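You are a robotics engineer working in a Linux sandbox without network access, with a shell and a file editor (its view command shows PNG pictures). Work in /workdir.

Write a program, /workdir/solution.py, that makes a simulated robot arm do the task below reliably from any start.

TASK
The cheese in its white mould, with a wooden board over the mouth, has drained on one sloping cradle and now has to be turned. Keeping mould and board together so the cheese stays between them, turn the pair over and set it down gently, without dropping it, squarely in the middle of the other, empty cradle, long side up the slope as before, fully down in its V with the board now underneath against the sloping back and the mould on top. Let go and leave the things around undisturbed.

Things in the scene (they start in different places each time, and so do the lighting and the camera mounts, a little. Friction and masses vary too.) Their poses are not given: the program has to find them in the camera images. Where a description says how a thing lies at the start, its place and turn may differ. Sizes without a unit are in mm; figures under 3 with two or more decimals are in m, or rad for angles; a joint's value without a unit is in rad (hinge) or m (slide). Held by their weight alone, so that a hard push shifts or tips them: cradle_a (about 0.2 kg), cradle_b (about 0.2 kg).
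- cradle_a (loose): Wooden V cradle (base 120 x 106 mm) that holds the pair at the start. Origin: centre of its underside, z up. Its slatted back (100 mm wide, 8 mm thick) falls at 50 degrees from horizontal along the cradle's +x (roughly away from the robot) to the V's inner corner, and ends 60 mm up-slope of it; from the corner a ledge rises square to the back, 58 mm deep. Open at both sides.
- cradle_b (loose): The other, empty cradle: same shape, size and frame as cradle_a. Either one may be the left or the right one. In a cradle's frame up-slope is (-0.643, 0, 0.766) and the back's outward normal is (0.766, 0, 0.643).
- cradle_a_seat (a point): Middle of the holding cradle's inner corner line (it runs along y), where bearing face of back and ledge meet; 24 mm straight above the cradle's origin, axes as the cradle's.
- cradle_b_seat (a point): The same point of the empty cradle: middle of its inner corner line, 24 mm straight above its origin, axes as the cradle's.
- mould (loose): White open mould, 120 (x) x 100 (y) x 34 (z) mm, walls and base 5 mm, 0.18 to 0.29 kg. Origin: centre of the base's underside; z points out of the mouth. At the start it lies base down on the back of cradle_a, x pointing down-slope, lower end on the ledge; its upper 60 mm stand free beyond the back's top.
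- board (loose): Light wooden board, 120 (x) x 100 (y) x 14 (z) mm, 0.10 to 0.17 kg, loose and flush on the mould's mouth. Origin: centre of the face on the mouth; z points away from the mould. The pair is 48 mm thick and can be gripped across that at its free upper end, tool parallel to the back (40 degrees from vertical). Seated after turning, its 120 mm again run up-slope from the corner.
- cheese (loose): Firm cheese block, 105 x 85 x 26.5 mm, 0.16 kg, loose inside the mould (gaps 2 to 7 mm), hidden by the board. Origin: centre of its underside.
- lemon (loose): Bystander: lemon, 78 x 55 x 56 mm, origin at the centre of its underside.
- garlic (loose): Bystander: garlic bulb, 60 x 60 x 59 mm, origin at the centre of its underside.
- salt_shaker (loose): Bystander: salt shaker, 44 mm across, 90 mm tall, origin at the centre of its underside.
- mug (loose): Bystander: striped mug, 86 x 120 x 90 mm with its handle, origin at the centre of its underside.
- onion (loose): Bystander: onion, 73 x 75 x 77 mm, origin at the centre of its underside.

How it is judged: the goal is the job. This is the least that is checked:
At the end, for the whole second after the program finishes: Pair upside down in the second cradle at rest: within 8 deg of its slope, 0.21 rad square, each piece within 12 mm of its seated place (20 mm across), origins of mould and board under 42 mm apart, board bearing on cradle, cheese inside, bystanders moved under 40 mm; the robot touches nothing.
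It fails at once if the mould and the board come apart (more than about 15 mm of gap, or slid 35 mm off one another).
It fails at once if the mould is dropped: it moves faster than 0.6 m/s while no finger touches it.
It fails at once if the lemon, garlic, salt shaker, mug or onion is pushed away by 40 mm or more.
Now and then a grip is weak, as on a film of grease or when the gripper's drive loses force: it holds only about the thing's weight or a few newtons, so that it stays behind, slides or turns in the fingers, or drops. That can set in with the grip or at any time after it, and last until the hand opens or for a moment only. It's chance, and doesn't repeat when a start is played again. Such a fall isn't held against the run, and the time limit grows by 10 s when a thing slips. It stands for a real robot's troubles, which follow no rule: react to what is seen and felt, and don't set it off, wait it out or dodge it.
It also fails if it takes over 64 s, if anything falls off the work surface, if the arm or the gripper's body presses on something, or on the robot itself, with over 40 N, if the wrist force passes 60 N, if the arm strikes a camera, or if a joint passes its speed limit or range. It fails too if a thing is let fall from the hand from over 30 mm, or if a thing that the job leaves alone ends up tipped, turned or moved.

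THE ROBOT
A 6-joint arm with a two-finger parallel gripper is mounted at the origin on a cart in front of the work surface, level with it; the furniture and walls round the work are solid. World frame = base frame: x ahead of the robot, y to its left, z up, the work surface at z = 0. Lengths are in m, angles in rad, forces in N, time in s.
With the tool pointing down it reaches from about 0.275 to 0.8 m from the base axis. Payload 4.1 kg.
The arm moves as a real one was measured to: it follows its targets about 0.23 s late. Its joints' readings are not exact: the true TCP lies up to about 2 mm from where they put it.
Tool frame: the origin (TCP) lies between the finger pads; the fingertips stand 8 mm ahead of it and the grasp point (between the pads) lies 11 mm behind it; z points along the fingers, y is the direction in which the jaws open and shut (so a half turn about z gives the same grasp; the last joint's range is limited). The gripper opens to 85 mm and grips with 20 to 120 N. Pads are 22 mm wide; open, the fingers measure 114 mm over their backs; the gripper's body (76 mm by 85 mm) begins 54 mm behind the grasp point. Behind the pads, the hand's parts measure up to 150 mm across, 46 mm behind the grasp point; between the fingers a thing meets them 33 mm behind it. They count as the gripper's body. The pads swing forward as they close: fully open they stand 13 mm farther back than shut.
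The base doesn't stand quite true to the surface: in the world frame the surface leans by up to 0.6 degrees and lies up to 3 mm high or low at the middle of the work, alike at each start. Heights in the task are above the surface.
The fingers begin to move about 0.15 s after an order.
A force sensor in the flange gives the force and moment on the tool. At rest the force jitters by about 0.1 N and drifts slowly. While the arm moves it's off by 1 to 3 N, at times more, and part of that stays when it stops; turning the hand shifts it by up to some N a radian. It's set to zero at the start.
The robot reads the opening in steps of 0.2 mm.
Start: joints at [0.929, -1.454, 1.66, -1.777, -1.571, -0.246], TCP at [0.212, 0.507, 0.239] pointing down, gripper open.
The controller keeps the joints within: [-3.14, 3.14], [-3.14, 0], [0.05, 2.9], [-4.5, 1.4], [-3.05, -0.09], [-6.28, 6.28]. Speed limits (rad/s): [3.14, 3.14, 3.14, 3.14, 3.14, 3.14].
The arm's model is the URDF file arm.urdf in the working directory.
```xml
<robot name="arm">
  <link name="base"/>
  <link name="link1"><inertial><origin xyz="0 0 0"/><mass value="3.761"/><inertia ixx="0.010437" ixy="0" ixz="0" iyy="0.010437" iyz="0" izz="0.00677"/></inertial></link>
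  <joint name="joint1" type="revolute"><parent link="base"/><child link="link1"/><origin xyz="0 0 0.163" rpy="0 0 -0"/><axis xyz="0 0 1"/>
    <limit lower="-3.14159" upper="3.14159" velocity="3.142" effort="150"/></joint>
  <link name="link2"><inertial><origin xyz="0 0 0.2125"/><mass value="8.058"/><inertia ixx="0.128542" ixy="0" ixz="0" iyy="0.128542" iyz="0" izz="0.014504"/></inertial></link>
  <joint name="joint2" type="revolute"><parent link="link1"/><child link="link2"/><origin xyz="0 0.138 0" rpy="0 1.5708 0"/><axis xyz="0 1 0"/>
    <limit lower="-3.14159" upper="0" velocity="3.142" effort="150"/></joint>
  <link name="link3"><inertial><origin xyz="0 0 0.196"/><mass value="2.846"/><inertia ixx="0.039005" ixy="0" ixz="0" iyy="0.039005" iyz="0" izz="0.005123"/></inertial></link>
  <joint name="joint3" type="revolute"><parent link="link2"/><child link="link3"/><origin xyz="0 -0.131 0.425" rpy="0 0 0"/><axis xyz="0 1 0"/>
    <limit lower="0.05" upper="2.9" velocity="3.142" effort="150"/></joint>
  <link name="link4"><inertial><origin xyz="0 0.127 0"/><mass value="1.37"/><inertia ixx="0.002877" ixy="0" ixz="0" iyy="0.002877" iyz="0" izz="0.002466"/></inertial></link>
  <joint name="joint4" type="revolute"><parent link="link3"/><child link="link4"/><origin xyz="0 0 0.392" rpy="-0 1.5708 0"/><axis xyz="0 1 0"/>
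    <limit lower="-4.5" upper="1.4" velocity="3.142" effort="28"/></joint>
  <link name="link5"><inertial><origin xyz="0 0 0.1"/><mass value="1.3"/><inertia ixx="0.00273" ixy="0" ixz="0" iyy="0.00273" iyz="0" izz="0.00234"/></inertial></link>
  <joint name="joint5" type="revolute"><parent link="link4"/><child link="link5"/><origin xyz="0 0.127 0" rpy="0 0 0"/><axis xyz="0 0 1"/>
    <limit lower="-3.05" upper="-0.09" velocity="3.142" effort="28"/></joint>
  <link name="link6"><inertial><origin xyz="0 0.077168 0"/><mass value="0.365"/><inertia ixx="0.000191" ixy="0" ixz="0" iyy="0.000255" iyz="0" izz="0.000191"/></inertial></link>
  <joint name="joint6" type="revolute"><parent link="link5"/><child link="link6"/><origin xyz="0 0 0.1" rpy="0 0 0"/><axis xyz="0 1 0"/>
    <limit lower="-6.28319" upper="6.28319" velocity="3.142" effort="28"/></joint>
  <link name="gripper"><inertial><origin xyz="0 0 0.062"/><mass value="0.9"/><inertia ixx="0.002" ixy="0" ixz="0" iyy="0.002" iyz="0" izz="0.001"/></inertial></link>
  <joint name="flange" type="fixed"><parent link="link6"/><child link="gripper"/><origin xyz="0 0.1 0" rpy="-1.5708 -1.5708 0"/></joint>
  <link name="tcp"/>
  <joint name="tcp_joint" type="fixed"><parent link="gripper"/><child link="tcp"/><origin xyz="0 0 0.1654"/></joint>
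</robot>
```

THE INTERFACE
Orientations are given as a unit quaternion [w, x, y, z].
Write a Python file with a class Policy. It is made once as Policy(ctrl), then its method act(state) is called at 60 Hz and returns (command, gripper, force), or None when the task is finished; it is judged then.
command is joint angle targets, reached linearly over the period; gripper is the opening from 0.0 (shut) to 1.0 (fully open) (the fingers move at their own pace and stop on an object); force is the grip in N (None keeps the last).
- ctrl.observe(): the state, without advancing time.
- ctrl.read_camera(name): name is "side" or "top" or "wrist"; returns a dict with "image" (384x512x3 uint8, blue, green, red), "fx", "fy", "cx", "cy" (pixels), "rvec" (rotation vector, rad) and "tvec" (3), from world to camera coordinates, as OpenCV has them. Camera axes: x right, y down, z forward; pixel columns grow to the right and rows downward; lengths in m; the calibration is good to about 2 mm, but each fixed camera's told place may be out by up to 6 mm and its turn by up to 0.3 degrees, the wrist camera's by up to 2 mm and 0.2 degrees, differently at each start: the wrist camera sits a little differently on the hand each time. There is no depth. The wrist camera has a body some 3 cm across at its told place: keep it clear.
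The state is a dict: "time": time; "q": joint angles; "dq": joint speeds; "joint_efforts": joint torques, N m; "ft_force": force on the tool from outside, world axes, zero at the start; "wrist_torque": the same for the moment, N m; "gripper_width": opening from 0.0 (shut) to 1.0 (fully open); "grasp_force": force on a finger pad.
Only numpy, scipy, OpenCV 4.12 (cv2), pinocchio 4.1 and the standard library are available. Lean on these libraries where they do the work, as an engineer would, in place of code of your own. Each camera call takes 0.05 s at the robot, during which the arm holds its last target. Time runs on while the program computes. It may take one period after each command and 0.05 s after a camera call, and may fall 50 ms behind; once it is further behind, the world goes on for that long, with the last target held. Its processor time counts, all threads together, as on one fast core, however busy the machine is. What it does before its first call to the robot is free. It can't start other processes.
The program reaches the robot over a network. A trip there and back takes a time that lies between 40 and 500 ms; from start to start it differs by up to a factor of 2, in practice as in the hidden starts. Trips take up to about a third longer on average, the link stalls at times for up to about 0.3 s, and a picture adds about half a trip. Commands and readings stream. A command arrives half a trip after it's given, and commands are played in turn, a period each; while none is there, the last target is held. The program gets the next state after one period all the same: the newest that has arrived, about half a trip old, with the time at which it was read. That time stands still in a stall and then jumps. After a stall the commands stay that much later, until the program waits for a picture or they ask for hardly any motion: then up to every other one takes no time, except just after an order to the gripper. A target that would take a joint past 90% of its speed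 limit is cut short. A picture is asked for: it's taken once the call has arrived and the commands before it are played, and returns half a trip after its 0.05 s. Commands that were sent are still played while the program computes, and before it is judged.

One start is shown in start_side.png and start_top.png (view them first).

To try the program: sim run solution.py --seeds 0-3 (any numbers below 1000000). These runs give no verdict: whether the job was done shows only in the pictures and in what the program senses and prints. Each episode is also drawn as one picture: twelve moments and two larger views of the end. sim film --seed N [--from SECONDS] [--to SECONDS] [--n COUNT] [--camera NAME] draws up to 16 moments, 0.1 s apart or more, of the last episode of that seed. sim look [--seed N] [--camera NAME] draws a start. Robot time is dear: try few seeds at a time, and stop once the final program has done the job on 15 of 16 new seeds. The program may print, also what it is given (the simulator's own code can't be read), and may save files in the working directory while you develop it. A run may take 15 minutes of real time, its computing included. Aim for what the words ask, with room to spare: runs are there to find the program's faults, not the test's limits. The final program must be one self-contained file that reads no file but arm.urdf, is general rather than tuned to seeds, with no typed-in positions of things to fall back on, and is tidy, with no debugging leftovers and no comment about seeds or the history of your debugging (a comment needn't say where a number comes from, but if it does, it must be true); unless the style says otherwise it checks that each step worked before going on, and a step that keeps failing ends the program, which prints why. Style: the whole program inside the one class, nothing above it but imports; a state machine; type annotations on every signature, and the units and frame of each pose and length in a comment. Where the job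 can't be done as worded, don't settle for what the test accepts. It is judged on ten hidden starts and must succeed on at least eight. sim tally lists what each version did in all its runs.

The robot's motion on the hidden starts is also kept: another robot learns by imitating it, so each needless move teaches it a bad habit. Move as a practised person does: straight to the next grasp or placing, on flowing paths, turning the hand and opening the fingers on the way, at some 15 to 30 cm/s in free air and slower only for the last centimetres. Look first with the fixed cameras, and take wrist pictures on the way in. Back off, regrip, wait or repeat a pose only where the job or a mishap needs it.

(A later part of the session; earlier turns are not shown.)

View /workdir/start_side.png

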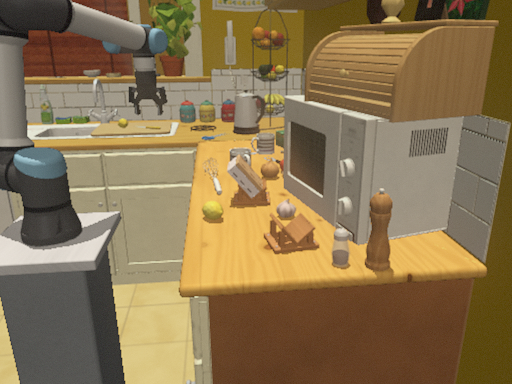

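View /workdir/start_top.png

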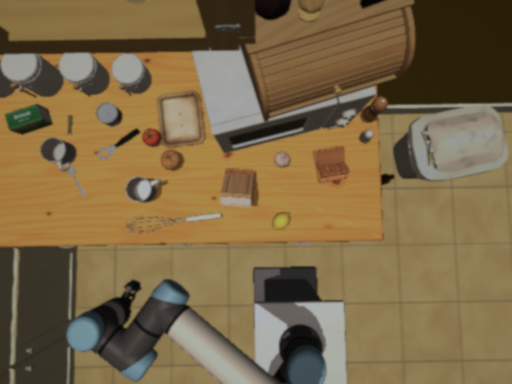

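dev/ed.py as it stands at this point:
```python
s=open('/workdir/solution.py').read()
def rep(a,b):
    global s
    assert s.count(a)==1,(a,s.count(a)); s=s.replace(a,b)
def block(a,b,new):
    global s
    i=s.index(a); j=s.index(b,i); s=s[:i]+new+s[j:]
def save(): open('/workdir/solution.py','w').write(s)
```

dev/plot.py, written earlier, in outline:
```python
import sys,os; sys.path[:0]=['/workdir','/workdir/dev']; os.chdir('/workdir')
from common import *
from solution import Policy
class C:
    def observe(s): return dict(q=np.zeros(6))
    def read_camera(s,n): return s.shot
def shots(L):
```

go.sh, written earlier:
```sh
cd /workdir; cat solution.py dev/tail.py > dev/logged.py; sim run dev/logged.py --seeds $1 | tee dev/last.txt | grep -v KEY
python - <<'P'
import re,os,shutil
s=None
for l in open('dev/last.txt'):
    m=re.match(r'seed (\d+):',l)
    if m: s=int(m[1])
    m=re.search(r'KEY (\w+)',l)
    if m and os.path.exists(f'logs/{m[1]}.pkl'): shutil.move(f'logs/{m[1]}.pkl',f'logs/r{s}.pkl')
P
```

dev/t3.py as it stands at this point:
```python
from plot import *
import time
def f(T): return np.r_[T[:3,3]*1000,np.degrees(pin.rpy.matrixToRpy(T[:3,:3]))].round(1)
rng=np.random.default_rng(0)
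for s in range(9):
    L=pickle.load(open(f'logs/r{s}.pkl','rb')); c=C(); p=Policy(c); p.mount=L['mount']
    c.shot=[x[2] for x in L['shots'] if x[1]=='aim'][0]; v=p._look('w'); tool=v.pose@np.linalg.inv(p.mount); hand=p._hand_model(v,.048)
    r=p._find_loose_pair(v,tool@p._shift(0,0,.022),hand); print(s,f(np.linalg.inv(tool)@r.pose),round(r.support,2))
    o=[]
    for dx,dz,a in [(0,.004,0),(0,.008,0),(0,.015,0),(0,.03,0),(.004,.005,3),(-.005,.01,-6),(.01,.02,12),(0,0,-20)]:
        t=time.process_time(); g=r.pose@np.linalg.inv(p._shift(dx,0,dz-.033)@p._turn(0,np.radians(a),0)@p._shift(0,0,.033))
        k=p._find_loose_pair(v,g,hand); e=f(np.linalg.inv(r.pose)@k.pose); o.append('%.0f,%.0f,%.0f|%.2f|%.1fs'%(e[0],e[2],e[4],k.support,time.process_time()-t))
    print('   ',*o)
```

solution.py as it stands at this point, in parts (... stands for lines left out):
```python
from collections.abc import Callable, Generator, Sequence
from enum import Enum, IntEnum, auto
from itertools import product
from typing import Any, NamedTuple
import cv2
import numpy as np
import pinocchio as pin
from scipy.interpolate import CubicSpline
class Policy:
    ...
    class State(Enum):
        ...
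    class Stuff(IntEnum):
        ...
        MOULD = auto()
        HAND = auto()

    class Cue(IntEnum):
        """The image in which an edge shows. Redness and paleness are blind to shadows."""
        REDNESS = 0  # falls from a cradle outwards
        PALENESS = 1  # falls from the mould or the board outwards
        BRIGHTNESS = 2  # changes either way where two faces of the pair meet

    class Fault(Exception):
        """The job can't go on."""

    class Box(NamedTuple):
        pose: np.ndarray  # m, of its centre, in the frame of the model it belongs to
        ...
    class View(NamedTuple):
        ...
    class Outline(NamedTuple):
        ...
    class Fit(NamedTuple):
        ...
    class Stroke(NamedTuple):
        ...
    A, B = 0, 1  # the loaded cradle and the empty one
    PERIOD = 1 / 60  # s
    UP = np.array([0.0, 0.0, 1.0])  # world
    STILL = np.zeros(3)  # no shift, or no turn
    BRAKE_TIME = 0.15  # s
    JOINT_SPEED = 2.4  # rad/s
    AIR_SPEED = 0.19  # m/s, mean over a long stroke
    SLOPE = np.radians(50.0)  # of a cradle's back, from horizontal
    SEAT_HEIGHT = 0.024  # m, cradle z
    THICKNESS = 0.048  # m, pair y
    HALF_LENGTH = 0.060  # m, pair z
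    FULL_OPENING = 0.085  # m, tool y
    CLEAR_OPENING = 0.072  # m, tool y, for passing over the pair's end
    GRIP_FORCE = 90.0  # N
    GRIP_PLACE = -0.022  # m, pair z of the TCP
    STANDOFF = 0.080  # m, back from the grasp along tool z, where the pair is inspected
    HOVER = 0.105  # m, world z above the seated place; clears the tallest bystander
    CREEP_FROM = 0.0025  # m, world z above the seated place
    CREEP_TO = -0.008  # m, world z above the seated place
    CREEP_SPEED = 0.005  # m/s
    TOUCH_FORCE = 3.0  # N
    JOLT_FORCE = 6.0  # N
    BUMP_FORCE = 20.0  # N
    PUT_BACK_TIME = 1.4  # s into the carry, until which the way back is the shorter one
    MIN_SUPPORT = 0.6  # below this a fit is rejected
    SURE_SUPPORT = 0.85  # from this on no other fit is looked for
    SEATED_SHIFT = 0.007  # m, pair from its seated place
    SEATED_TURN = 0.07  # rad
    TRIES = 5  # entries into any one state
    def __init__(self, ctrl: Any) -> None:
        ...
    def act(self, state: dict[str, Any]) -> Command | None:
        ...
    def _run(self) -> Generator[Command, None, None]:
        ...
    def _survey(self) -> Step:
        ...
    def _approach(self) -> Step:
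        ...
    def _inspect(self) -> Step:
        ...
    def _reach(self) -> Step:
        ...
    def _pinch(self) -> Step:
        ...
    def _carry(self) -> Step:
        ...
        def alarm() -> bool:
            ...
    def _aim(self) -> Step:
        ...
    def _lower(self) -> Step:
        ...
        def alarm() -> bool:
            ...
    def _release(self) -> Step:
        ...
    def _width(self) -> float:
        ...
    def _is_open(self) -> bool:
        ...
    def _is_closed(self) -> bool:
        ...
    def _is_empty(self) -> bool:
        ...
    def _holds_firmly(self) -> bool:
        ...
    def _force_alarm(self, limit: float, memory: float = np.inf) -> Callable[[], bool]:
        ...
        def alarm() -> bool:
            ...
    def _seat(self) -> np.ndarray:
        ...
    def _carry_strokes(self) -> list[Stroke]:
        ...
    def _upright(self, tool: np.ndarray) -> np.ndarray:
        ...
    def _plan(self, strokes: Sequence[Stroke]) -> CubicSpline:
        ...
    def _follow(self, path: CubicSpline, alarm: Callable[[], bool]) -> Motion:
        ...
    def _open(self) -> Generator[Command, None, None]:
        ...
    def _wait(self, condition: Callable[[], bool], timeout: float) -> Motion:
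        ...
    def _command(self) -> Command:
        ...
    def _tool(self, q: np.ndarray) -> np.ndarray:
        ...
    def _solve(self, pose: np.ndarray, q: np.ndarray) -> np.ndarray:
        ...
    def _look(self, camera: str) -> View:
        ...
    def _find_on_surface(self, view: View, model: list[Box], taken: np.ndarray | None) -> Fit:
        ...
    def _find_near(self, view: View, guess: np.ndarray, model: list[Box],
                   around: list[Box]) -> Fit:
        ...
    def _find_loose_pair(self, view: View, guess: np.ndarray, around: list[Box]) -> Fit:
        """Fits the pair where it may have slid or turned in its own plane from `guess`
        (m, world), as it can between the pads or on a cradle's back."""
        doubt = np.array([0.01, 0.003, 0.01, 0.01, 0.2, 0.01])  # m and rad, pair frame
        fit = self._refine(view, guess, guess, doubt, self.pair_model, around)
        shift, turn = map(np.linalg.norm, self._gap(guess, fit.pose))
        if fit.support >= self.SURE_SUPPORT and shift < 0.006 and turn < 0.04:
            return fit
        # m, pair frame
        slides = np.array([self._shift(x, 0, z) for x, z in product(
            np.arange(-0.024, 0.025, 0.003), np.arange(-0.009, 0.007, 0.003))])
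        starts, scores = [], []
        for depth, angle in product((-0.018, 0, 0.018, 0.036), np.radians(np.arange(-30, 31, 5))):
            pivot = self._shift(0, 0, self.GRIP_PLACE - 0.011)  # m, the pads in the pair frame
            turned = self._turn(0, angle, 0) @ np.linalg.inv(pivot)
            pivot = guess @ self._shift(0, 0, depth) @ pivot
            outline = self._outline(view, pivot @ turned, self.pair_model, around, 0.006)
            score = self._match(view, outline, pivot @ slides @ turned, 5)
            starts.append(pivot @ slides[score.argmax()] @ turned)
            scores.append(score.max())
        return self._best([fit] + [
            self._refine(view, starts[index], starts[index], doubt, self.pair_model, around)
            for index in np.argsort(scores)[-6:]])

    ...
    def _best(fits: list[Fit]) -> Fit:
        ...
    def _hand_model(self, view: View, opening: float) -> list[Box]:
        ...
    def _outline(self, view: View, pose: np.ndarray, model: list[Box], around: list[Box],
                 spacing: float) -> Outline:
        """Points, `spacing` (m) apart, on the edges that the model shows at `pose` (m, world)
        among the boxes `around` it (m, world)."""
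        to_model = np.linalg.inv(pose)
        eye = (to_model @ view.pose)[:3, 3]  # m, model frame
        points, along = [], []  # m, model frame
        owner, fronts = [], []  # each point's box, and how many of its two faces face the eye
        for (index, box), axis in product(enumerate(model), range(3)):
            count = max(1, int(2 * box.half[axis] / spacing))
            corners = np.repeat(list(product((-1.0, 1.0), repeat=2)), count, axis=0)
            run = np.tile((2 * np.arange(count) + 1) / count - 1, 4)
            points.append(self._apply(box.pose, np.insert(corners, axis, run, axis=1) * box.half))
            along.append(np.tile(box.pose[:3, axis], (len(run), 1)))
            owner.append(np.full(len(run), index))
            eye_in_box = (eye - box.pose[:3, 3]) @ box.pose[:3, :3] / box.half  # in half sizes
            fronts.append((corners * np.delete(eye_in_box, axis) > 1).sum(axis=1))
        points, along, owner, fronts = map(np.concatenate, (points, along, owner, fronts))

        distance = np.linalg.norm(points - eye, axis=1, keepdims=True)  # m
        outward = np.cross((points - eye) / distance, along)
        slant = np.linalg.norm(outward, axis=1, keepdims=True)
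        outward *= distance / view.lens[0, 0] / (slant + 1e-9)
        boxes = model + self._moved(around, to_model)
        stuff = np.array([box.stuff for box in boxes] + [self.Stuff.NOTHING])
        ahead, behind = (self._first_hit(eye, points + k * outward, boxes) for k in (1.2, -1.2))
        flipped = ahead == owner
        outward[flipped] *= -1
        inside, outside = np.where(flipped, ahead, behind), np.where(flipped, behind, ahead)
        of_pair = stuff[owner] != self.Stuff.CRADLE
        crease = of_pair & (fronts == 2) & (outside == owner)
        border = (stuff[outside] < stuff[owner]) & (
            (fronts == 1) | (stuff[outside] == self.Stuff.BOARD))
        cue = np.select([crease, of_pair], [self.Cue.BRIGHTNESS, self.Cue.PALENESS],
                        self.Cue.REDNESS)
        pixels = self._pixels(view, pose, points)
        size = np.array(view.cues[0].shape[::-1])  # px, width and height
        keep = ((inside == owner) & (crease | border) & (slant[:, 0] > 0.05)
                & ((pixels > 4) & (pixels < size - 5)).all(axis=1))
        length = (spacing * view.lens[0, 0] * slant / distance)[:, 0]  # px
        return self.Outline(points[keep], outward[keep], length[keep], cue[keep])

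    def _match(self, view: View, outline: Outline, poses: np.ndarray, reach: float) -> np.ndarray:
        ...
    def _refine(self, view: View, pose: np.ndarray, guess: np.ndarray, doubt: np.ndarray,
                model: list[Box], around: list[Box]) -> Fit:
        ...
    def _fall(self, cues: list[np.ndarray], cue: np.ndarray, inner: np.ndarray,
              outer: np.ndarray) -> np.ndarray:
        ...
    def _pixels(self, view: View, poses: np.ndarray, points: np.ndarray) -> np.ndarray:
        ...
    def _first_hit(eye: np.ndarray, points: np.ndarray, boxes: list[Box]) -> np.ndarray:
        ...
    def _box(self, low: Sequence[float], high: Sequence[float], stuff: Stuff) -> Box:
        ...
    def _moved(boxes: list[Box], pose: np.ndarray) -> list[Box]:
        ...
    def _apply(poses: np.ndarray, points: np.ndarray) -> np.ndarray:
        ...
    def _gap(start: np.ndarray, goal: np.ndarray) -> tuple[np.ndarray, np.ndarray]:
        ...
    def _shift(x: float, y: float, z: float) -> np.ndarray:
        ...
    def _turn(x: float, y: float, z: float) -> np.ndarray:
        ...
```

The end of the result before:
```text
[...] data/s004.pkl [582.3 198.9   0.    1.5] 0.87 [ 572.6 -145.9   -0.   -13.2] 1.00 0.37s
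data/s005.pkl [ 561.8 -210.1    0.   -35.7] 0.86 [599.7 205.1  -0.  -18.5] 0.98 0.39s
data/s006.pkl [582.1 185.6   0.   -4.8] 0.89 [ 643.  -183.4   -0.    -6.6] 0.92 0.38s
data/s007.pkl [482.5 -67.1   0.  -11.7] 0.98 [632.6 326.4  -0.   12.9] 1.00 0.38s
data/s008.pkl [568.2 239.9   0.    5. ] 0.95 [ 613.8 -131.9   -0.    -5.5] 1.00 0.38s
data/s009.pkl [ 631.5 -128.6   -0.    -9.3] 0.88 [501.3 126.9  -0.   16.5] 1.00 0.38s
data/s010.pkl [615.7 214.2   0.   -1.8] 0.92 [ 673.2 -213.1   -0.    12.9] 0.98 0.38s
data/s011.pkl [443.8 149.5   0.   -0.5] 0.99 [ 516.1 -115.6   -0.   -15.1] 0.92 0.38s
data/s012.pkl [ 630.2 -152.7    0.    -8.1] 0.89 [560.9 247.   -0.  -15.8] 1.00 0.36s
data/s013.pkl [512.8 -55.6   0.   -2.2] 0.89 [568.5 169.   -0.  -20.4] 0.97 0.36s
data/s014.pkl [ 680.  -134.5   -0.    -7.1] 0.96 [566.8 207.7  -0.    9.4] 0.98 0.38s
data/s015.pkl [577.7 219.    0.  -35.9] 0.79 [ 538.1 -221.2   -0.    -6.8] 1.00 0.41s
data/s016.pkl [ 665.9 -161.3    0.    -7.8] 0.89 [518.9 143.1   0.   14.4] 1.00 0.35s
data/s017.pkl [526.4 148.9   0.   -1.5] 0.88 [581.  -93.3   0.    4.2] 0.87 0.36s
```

```bash
cd /workdir/dev; python - <<'E'
from ed import *
rep("scores.append(score.max())","scores.append(score.max() * outline.length.sum())")
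rep("np.argsort(scores)[-6:]","np.argsort(scores)[-10:]")
save()
E
OMP_NUM_THREADS=1 python t3.py
cat > fault.py <<'E'

_Logged=Policy
class Policy(_Logged):
    """dev only: injects a mishap"""
    def __init__(s,c):
        super().__init__(c); s.n=0; s.prev=''; s.done=False; s.left=0
    def _reach(s):
        if MODE[0]=='skew' and not s.done:
            s.done=True; s.pair=s.pair@s._shift(MODE[1],0,-.033-MODE[2])@s._turn(0,np.radians(MODE[3]),0)@s._shift(0,0,.033)
        return (yield from _Base._reach(s))
    def act(s,st):
        st=dict(st); m=MODE[0]
        if m=='behind' and not s.done and s.cur in('pinch','carry') and st['gripper_width']>.54: st['grasp_force']=90.
        if m=='weakfelt' and not s.done and s.cur==MODE[1] and s.n>=MODE[2]: st['grasp_force']=3.
        r=super().act(st)
        s.n=s.n+1 if s.cur==s.prev else 0; s.prev=s.cur
        if r is None: return r
        q,g,f=r
        if m=='weakfelt' and g>.5 and s.cur in('pinch','release'): s.done=True
        if m=='behind' and not s.done:
            if s.cur=='pinch' or (s.cur=='carry' and s.n<42): g=.0505/.085
            elif s.cur=='carry' and st['gripper_width']<.5: s.done=True
        if m=='loosen' and not s.done and s.cur==MODE[1] and s.n>=MODE[2]:
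            g=MODE[4]; s.left+=1; s.done=s.left>=MODE[3]
        return q,g,f
E
sed -i 's#cat solution.py dev/tail.py > dev/logged.py;#cat solution.py dev/tail.py > dev/logged.py; [ -n "$2" ] \&\& { echo "MODE=$2"; cat dev/fault.py; } >> dev/logged.py;#' go.sh
cd ..; bash dev/go.sh 9 "('behind',)"; bash dev/go.sh 10 "('skew',.004,.015,14)";  bash dev/go.sh 11 "('weakfelt','carry',55)"; python dev/plot.py s 9 10 11
```

View /workdir/pics/a.png

```text
0 [-1.3  1.1 24.   0.1 -1.  -0.2] 0.93
    0,-0,0|0.94|0.0s -0,0,0|0.95|0.3s -0,0,0|0.94|0.2s 8,9,25|0.47|0.2s -4,-2,-4|0.79|0.2s 0,-0,0|0.94|0.2s -0,-0,-0|0.94|0.2s -0,0,0|0.94|0.3s
1 [-0.3 -0.9 24.5  0.1 -0.6 -0.2] 0.93
    -0,0,-0|0.92|0.0s -0,-0,-0|0.92|0.2s -0,-0,-0|0.94|0.2s -0,-0,-0|0.92|0.2s -0,-0,-0|0.93|0.2s -0,0,-0|0.92|0.2s -0,-0,-0|0.93|0.2s -0,0,-0|0.92|0.3s
2 [-0.7  0.3 25.5  0.2 -0.4 -0. ] 0.96
    -0,0,-0|0.95|0.0s -0,0,-0|0.95|0.2s -0,-0,-0|0.96|0.2s -0,-0,-0|0.95|0.3s -0,-0,-0|0.96|0.3s -0,0,-0|0.95|0.3s 0,-0,-0|0.96|0.2s 0,-0,-0|0.96|0.3s
3 [-0.4  0.6 23.5 -0.  -0.4 -0.2] 0.94
    -0,-0,-0|0.94|0.0s -0,0,-0|0.94|0.2s -0,0,-0|0.94|0.2s -0,0,-0|0.94|0.2s -0,0,0|0.94|0.2s -0,0,0|0.94|0.2s -0,0,0|0.94|0.2s -0,-0,-0|0.93|0.3s
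4 [-0.7  0.2 24.9  0.1 -0.6 -0.2] 0.96
    -0,0,0|0.95|0.0s -0,0,0|0.95|0.2s -0,0,0|0.95|0.2s -0,0,0|0.95|0.2s -0,0,0|0.95|0.2s -0,0,0|0.95|0.2s 0,0,0|0.95|0.2s -0,0,0|0.95|0.2s
5 [-1.1  0.9 23.4  0.  -0.8 -0.1] 0.96
    -0,-0,-0|0.96|0.0s -0,0,-0|0.97|0.2s -0,0,-0|0.97|0.2s -0,0,-0|0.97|0.2s -0,0,0|0.96|0.2s -0,0,0|0.96|0.2s -0,-0,-0|0.97|0.2s -0,0,-0|0.95|0.3s
6 [-0.7  0.7 24.   0.2 -0.5 -0.2] 0.97
    0,-0,-0|0.96|0.0s 0,-0,-0|0.96|0.2s 0,-0,-0|0.96|0.2s 0,-0,-0|0.96|0.2s 0,0,-0|0.96|0.2s 0,-0,-0|0.96|0.2s 0,-1,-0|0.94|0.2s 0,0,-0|0.96|0.3s
7 [-0.8 -0.3 23.3  0.1 -0.6 -0.3] 0.96
    0,0,-0|0.95|0.0s 0,0,-0|0.95|0.2s 0,0,0|0.94|0.2s 0,0,0|0.94|0.2s -0,0,-0|0.95|0.2s 0,0,0|0.94|0.2s 0,0,-0|0.95|0.2s 0,0,0|0.95|0.2s
8 [-0.7 -0.3 24.6 -0.  -0.6 -0.2] 0.91
    -0,-0,0|0.91|0.0s 0,-0,0|0.90|0.2s -0,-0,0|0.91|0.2s -0,-0,0|0.91|0.3s -0,0,0|0.91|0.2s -0,0,0|0.91|0.3s -0,0,0|0.91|0.2s -2,18,1|0.83|0.3s
seed 9: ran (20.31 s, 0.32 s of it while the program computed)
  peaks (forces smoothed over 0.04 s; joint_speed as a share of its limit): {'wrist_N': 9.48, 'joint_speed': 0.74}
  printed:
    0.0 survey ([631.5, -128.6, -0.0, -0.0, 0.0, -9.3], [501.3, 126.9, -0.0, -0.0, -0.0, 16.5]) [np.float64(0.88), np.float64(1.0)]
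    4.6 inspect ('rel', [0.0, 0.0, 0.0, 0.0, 0.0, 0.0]) [np.float64(0.98)]
    The grip failed on the way.
    The pair is no longer in the hand.
    7.8 aim ('APPROACH', 'hold', [0.0, 0.0, 22.0, 0.0, -0.0, 0.0], 'cradle', [625.5, -129.9, 1.0, -0.1, 0.0, -8.6]) [np.float64(0.98)]
    9.0 inspect ('rel', [0.1, -0.8, -0.6, 0.0, -0.1, 0.1]) [np.float64(0.87)]
    14.3 aim ('LOWER', 'hold', [-0.7, 1.0, 25.3, 0.1, -0.1, -0.2], 'cradle', [493.1, 122.3, 0.4, -0.0, -0.0, 17.1]) [np.float64(0.95), np.float64(0.88)]
    14.7 lower RELEASE end dz -3.3
    18.4 inspect ('rel', [0.1, 1.0, 0.6, 0.0, 0.1, 0.0]) [np.float64(0.98)]
    Done: the pair lies turned over in the other cradle.
seed 9 drawn, picture: /workdir/pics/film_29_9.png
1 run
seed 10: ran (24.1 s, 0.59 s of it while the program computed)
  peaks (forces smoothed over 0.04 s; joint_speed as a share of its limit): {'wrist_N': 32.65, 'joint_speed': 0.5}
  printed:
    0.0 survey ([615.7, 214.2, 0.0, -0.0, 0.0, -1.8], [673.2, -213.1, -0.0, -0.0, 0.0, 12.9]) [np.float64(0.92), np.float64(0.98)]
    3.5 inspect ('rel', [-0.0, 0.0, 0.0, 0.0, 0.0, 0.0]) [np.float64(0.94)]
    9.4 aim ('LOWER', 'hold', [-22.5, -0.6, 31.8, 0.2, -21.2, -0.5], 'cradle', [673.8, -213.0, -1.2, -0.0, -0.0, 13.9]) [np.float64(0.47), np.float64(1.0), np.float64(1.0), np.float64(0.32), np.float64(0.28), np.float64(1.0), np.float64(0.27), np.float64(1.0), np.float64(0.43), np.float64(0.98), np.float64(0.8), np.float64(0.95)]
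    10.0 lower RELEASE end dz 0.8
    The pair lies 8 mm and 0.08 rad off its seat.
    13.8 inspect ('rel', [7.5, -3.7, 1.6, 0.1, 2.8, 3.4]) [np.float64(0.96)]
    18.1 aim ('LOWER', 'hold', [0.8, -0.8, 24.0, 0.2, 0.8, -0.1], 'cradle', [680.6, -210.7, -0.9, -0.0, -0.0, 9.2]) [np.float64(0.95), np.float64(0.93)]
    18.6 lower RELEASE end dz -0.6
    22.0 inspect ('rel', [0.4, -1.2, -0.8, 0.0, -0.0, -0.2]) [np.float64(0.99)]
    Done: the pair lies turned over in the other cradle.
seed 10 drawn, picture: /workdir/pics/film_30_10.png
1 run
seed 11: ran (20.37 s, 0.31 s of it while the program computed)
  peaks (forces smoothed over 0.04 s; joint_speed as a share of its limit): {'wrist_N': 11.14, 'joint_speed': 0.7}
  printed:
    0.0 survey ([443.8, 149.5, 0.0, 0.0, -0.0, -0.5], [516.1, -115.6, -0.0, -0.0, 0.0, -15.1]) [np.float64(0.99), np.float64(0.92)]
    2.9 inspect ('rel', [0.0, -0.0, 0.0, 0.0, 0.0, 0.0]) [np.float64(0.97)]
    The grip failed on the way.
    5.9 aim ('LOWER', 'hold', [-0.3, 0.8, 24.7, 0.2, -0.4, 0.0], 'cradle', [452.1, 150.3, -0.5, -0.1, 0.0, 0.4]) [np.float64(0.95)]
    6.2 lower RELEASE end dz -1.5
    9.8 inspect ('rel', [0.4, 0.0, -0.3, 0.0, -0.0, -0.1]) [np.float64(0.98)]
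    14.8 aim ('LOWER', 'hold', [-0.9, 0.6, 27.0, 0.2, -0.4, 0.1], 'cradle', [523.5, -112.5, -0.8, -0.0, -0.0, -14.7]) [np.float64(0.95), np.float64(0.94)]
    15.1 lower RELEASE end dz -2.2
    18.6 inspect ('rel', [0.0, 0.6, -0.9, 0.0, 0.1, -0.0]) [np.float64(0.99)]
    Done: the pair lies turned over in the other cradle.
seed 11 drawn, picture: /workdir/pics/film_31_11.png
1 run
```

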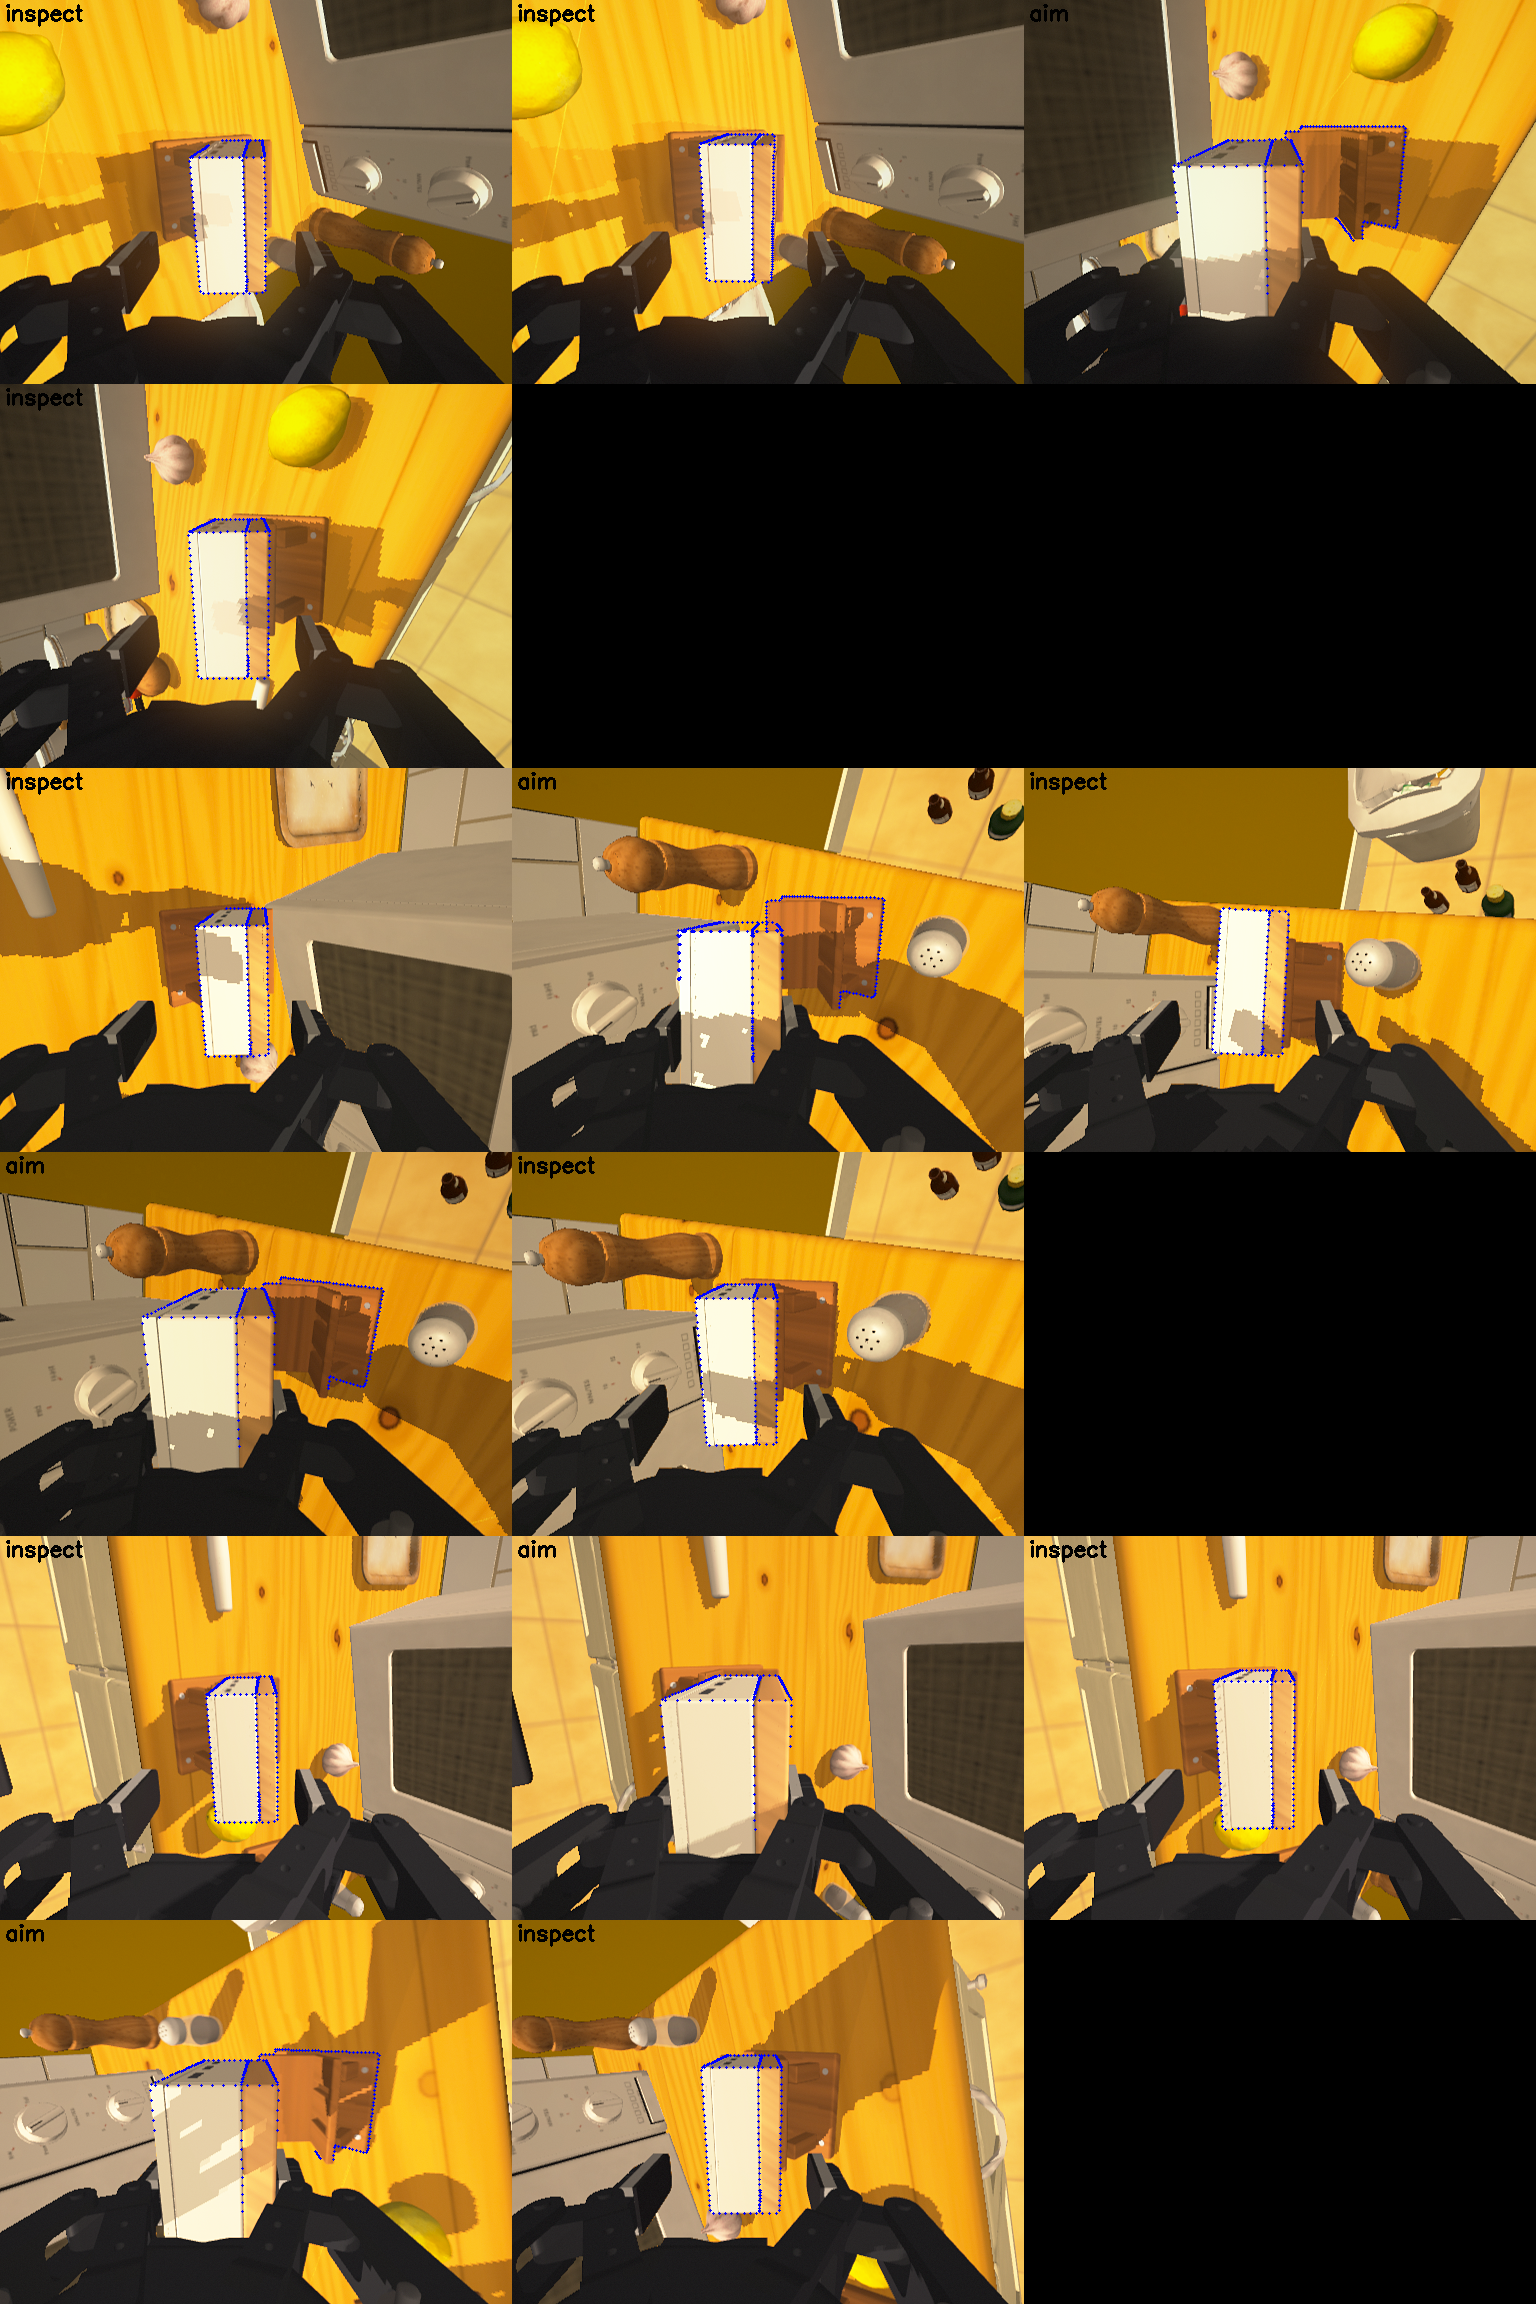

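```bash
cd /workdir/dev; python - <<'E'
from ed import *
rep("""        crease = of_pair & (fronts == 2) & (outside == owner)
""","""        shade = of_pair & np.where(fronts == 2, outside == owner,
                                   (fronts == 1) & (stuff[outside] == self.Stuff.HAND))
""")
rep("np.select([crease,","np.select([shade,"); rep("(crease | border)","(shade | border)")
rep("# changes either way where two faces of the pair meet","# changes either way between the pair's faces, or from pair to hand")
save()
E
OMP_NUM_THREADS=1 python t3.py; cat > t6.py <<'E'
from plot import *
def f(T): return np.r_[T[:3,3]*1000,np.degrees(pin.rpy.matrixToRpy(T[:3,:3]))].round(1)
L=pickle.load(open(f'logs/r10.pkl','rb')); c=C(); p=Policy(c); p.mount=L['mount']
c.shot=[x[2] for x in L['shots'] if x[1]=='aim'][0]; v=p._look('w'); tool=v.pose@np.linalg.inv(p.mount); hand=p._hand_model(v,.048)
r=p._find_loose_pair(v,tool@p._shift(0,0,.022),hand); print(f(np.linalg.inv(tool)@r.pose),r[1:])
print('expected',f(p._shift(0,0,.024)@np.linalg.inv(p._shift(.004,0,-.048)@p._turn(0,np.radians(14),0)@p._shift(0,0,.033))))
for s in range(12):
    L=pickle.load(open(f'logs/r{s}.pkl','rb')); p.mount=L['mount']; o=[]
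    for i,(n,st,sh) in enumerate(L['shots']):
        if st=='inspect':
            c.shot=sh; v=p._look('w'); fit=[x for x in L['fits'] if x[1]==i+1][0]; m,a=[[p.Box(*b) for b in k] for k in fit[2:]]
            r=p._refine(v,fit[0][0],fit[0][0],np.array([.01,.01,.002,.004,.004,.05]),m,a); o.append('%.2f %s'%(r.support,f(np.linalg.inv(fit[0][0])@r.pose)))
    print(s,*o)
E
python t6.py
```

```text
0 [-1.3  1.1 23.6  0.1 -1.  -0.2] 0.89
    0,-0,0|0.90|0.0s 0,-0,-0|0.91|0.3s -0,0,0|0.90|0.3s -0,0,0|0.90|0.3s 0,0,0|0.90|0.3s -0,0,0|0.90|0.3s -0,-0,-0|0.90|0.3s 0,-0,0|0.90|0.3s
1 [-0.3 -1.  24.4  0.1 -0.6 -0.2] 0.89
    -0,0,-0|0.89|0.0s -0,-0,-0|0.89|0.3s -0,0,-0|0.89|0.3s -0,0,-0|0.89|0.3s -0,0,0|0.90|0.3s -0,0,-0|0.89|0.3s -0,-0,-0|0.89|0.3s -0,0,-0|0.89|0.3s
2 [-0.6  0.3 24.5  0.2 -0.5 -0. ] 0.94
    0,-0,-0|0.94|0.0s -0,-0,-0|0.94|0.3s -0,1,0|0.94|0.3s 0,-0,-0|0.95|0.3s -0,1,0|0.95|0.3s 0,-0,-0|0.94|0.3s -0,1,0|0.94|0.3s -0,1,0|0.94|0.3s
3 [-0.4  0.5 23.2  0.  -0.4 -0.2] 0.93
    -0,-0,-0|0.92|0.0s -0,-0,-0|0.92|0.3s -0,-0,-0|0.92|0.3s -0,-0,-0|0.92|0.3s -0,0,-0|0.92|0.3s -0,-0,-0|0.92|0.3s -0,0,-0|0.92|0.3s -0,0,-0|0.92|0.3s
4 [-0.7  0.1 24.8  0.1 -0.6 -0.1] 0.94
    -0,-0,-0|0.93|0.0s -0,0,-0|0.93|0.3s -0,0,0|0.93|0.3s -0,0,-0|0.93|0.3s -0,0,0|0.93|0.3s -0,0,-0|0.93|0.3s -0,-0,-0|0.93|0.3s 0,-0,0|0.93|0.3s
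5 [-1.   0.9 23.4  0.1 -0.8 -0.1] 0.91
    -0,-0,-0|0.92|0.0s -0,-0,-0|0.92|0.3s -0,-0,-0|0.92|0.3s -0,-0,-0|0.92|0.3s -0,-0,-0|0.92|0.3s -0,-0,-0|0.92|0.3s -0,-0,-0|0.92|0.3s 0,0,0|0.91|0.3s
6 [-0.7  0.7 23.7  0.2 -0.5 -0.2] 0.97
    0,-0,-0|0.95|0.0s 0,-0,-0|0.96|0.3s 0,-0,-0|0.95|0.3s 0,-0,-0|0.95|0.3s 0,0,0|0.97|0.3s 0,-0,-0|0.96|0.3s 0,-0,-0|0.96|0.3s 0,-0,-0|0.96|0.3s
7 [-0.8 -0.3 23.4  0.1 -0.6 -0.3] 0.94
    0,0,0|0.93|0.0s 0,0,0|0.93|0.3s 0,0,0|0.93|0.3s -0,0,0|0.93|0.3s 0,0,0|0.93|0.3s 0,0,0|0.92|0.3s 0,0,0|0.93|0.3s 0,0,0|0.93|0.3s
8 [-0.7 -0.4 24.5  0.  -0.6 -0.2] 0.9
    0,-0,0|0.91|0.0s 0,-0,0|0.91|0.3s -0,-0,-0|0.90|0.3s -0,-0,0|0.91|0.3s -0,0,0|0.89|0.3s -0,0,0|0.92|0.3s -1,-0,-1|0.81|0.3s -2,19,1|0.82|0.3s
[-18.4  -0.7  36.8   0.1 -15.7  -0.4] (np.float64(1.0), np.float64(362.2206567514061))
expected [-15.5   0.   36.6  -0.  -14.    0. ]
0 0.99 [-0.1  0.2  0.  -0.   0.   0. ] 0.99 [ 0.7 -0.  -0.   0.  -0.1  0.1]
1 0.96 [-0.3  0.1  0.3 -0.1  0.  -0.2] 1.00 [ 0. -0. -0.  0. -0. -0.]
2 1.00 [ 0.4  0.2 -0.5 -0.1  0.  -0. ] 1.00 [ 0.2  0.  -0.2  0.  -0.  -0. ]
3 1.00 [-0.3  0.   0.2 -0.1  0.   0.1] 0.96 [ 1.2  0.   0.   0.  -0.  -0.1]
4 0.94 [ 0.6  0.1 -0.8 -0.1 -0.  -0.1] 1.00 [ 0.3  0.  -0.3 -0.  -0.1 -0. ]
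5 0.90 [-0.1 -0.1  0.1 -0.1  0.  -0.1] 1.00 [ 0.2  0.   0.  -0.  -0.  -0. ]
6 0.96 [-0.1  0.1  0.1 -0.1  0.   0.1] 1.00 [ 0.1  0.  -0.2  0.  -0.  -0.1]
7 1.00 [-0.1 -0.1  0.  -0.1  0.   0. ] 0.99 [ 0.3 -0.   0.5 -0.  -0.  -0.1]
8 0.99 [ 0.4 -0.1 -0.7 -0.1  0.  -0.1] 0.99 [ 0.3  0.  -0.3 -0.  -0.  -0.2]
9 0.98 [-0.2 -0.   0.3 -0.1  0.   0. ] 0.86 [-0.1 -0.   0.  -0.   0.   0. ] 0.99 [ 0.4 -0.1 -0.4 -0.  -0.  -0. ]
10 0.95 [ 0.4 -0.3 -0.6 -0.1  0.  -0. ] 0.96 [-0.1 -0.2  0.1 -0.  -0.  -0.2] 0.99 [-0.1 -0.3  0.1 -0.1 -0.  -0. ]
11 0.98 [ 0.2 -0.2 -0.2 -0.1  0.  -0. ] 0.98 [-0.1 -0.2  0.  -0.1  0.  -0. ] 0.99 [-0.  -0.1  0.  -0.1 -0.  -0. ]
```

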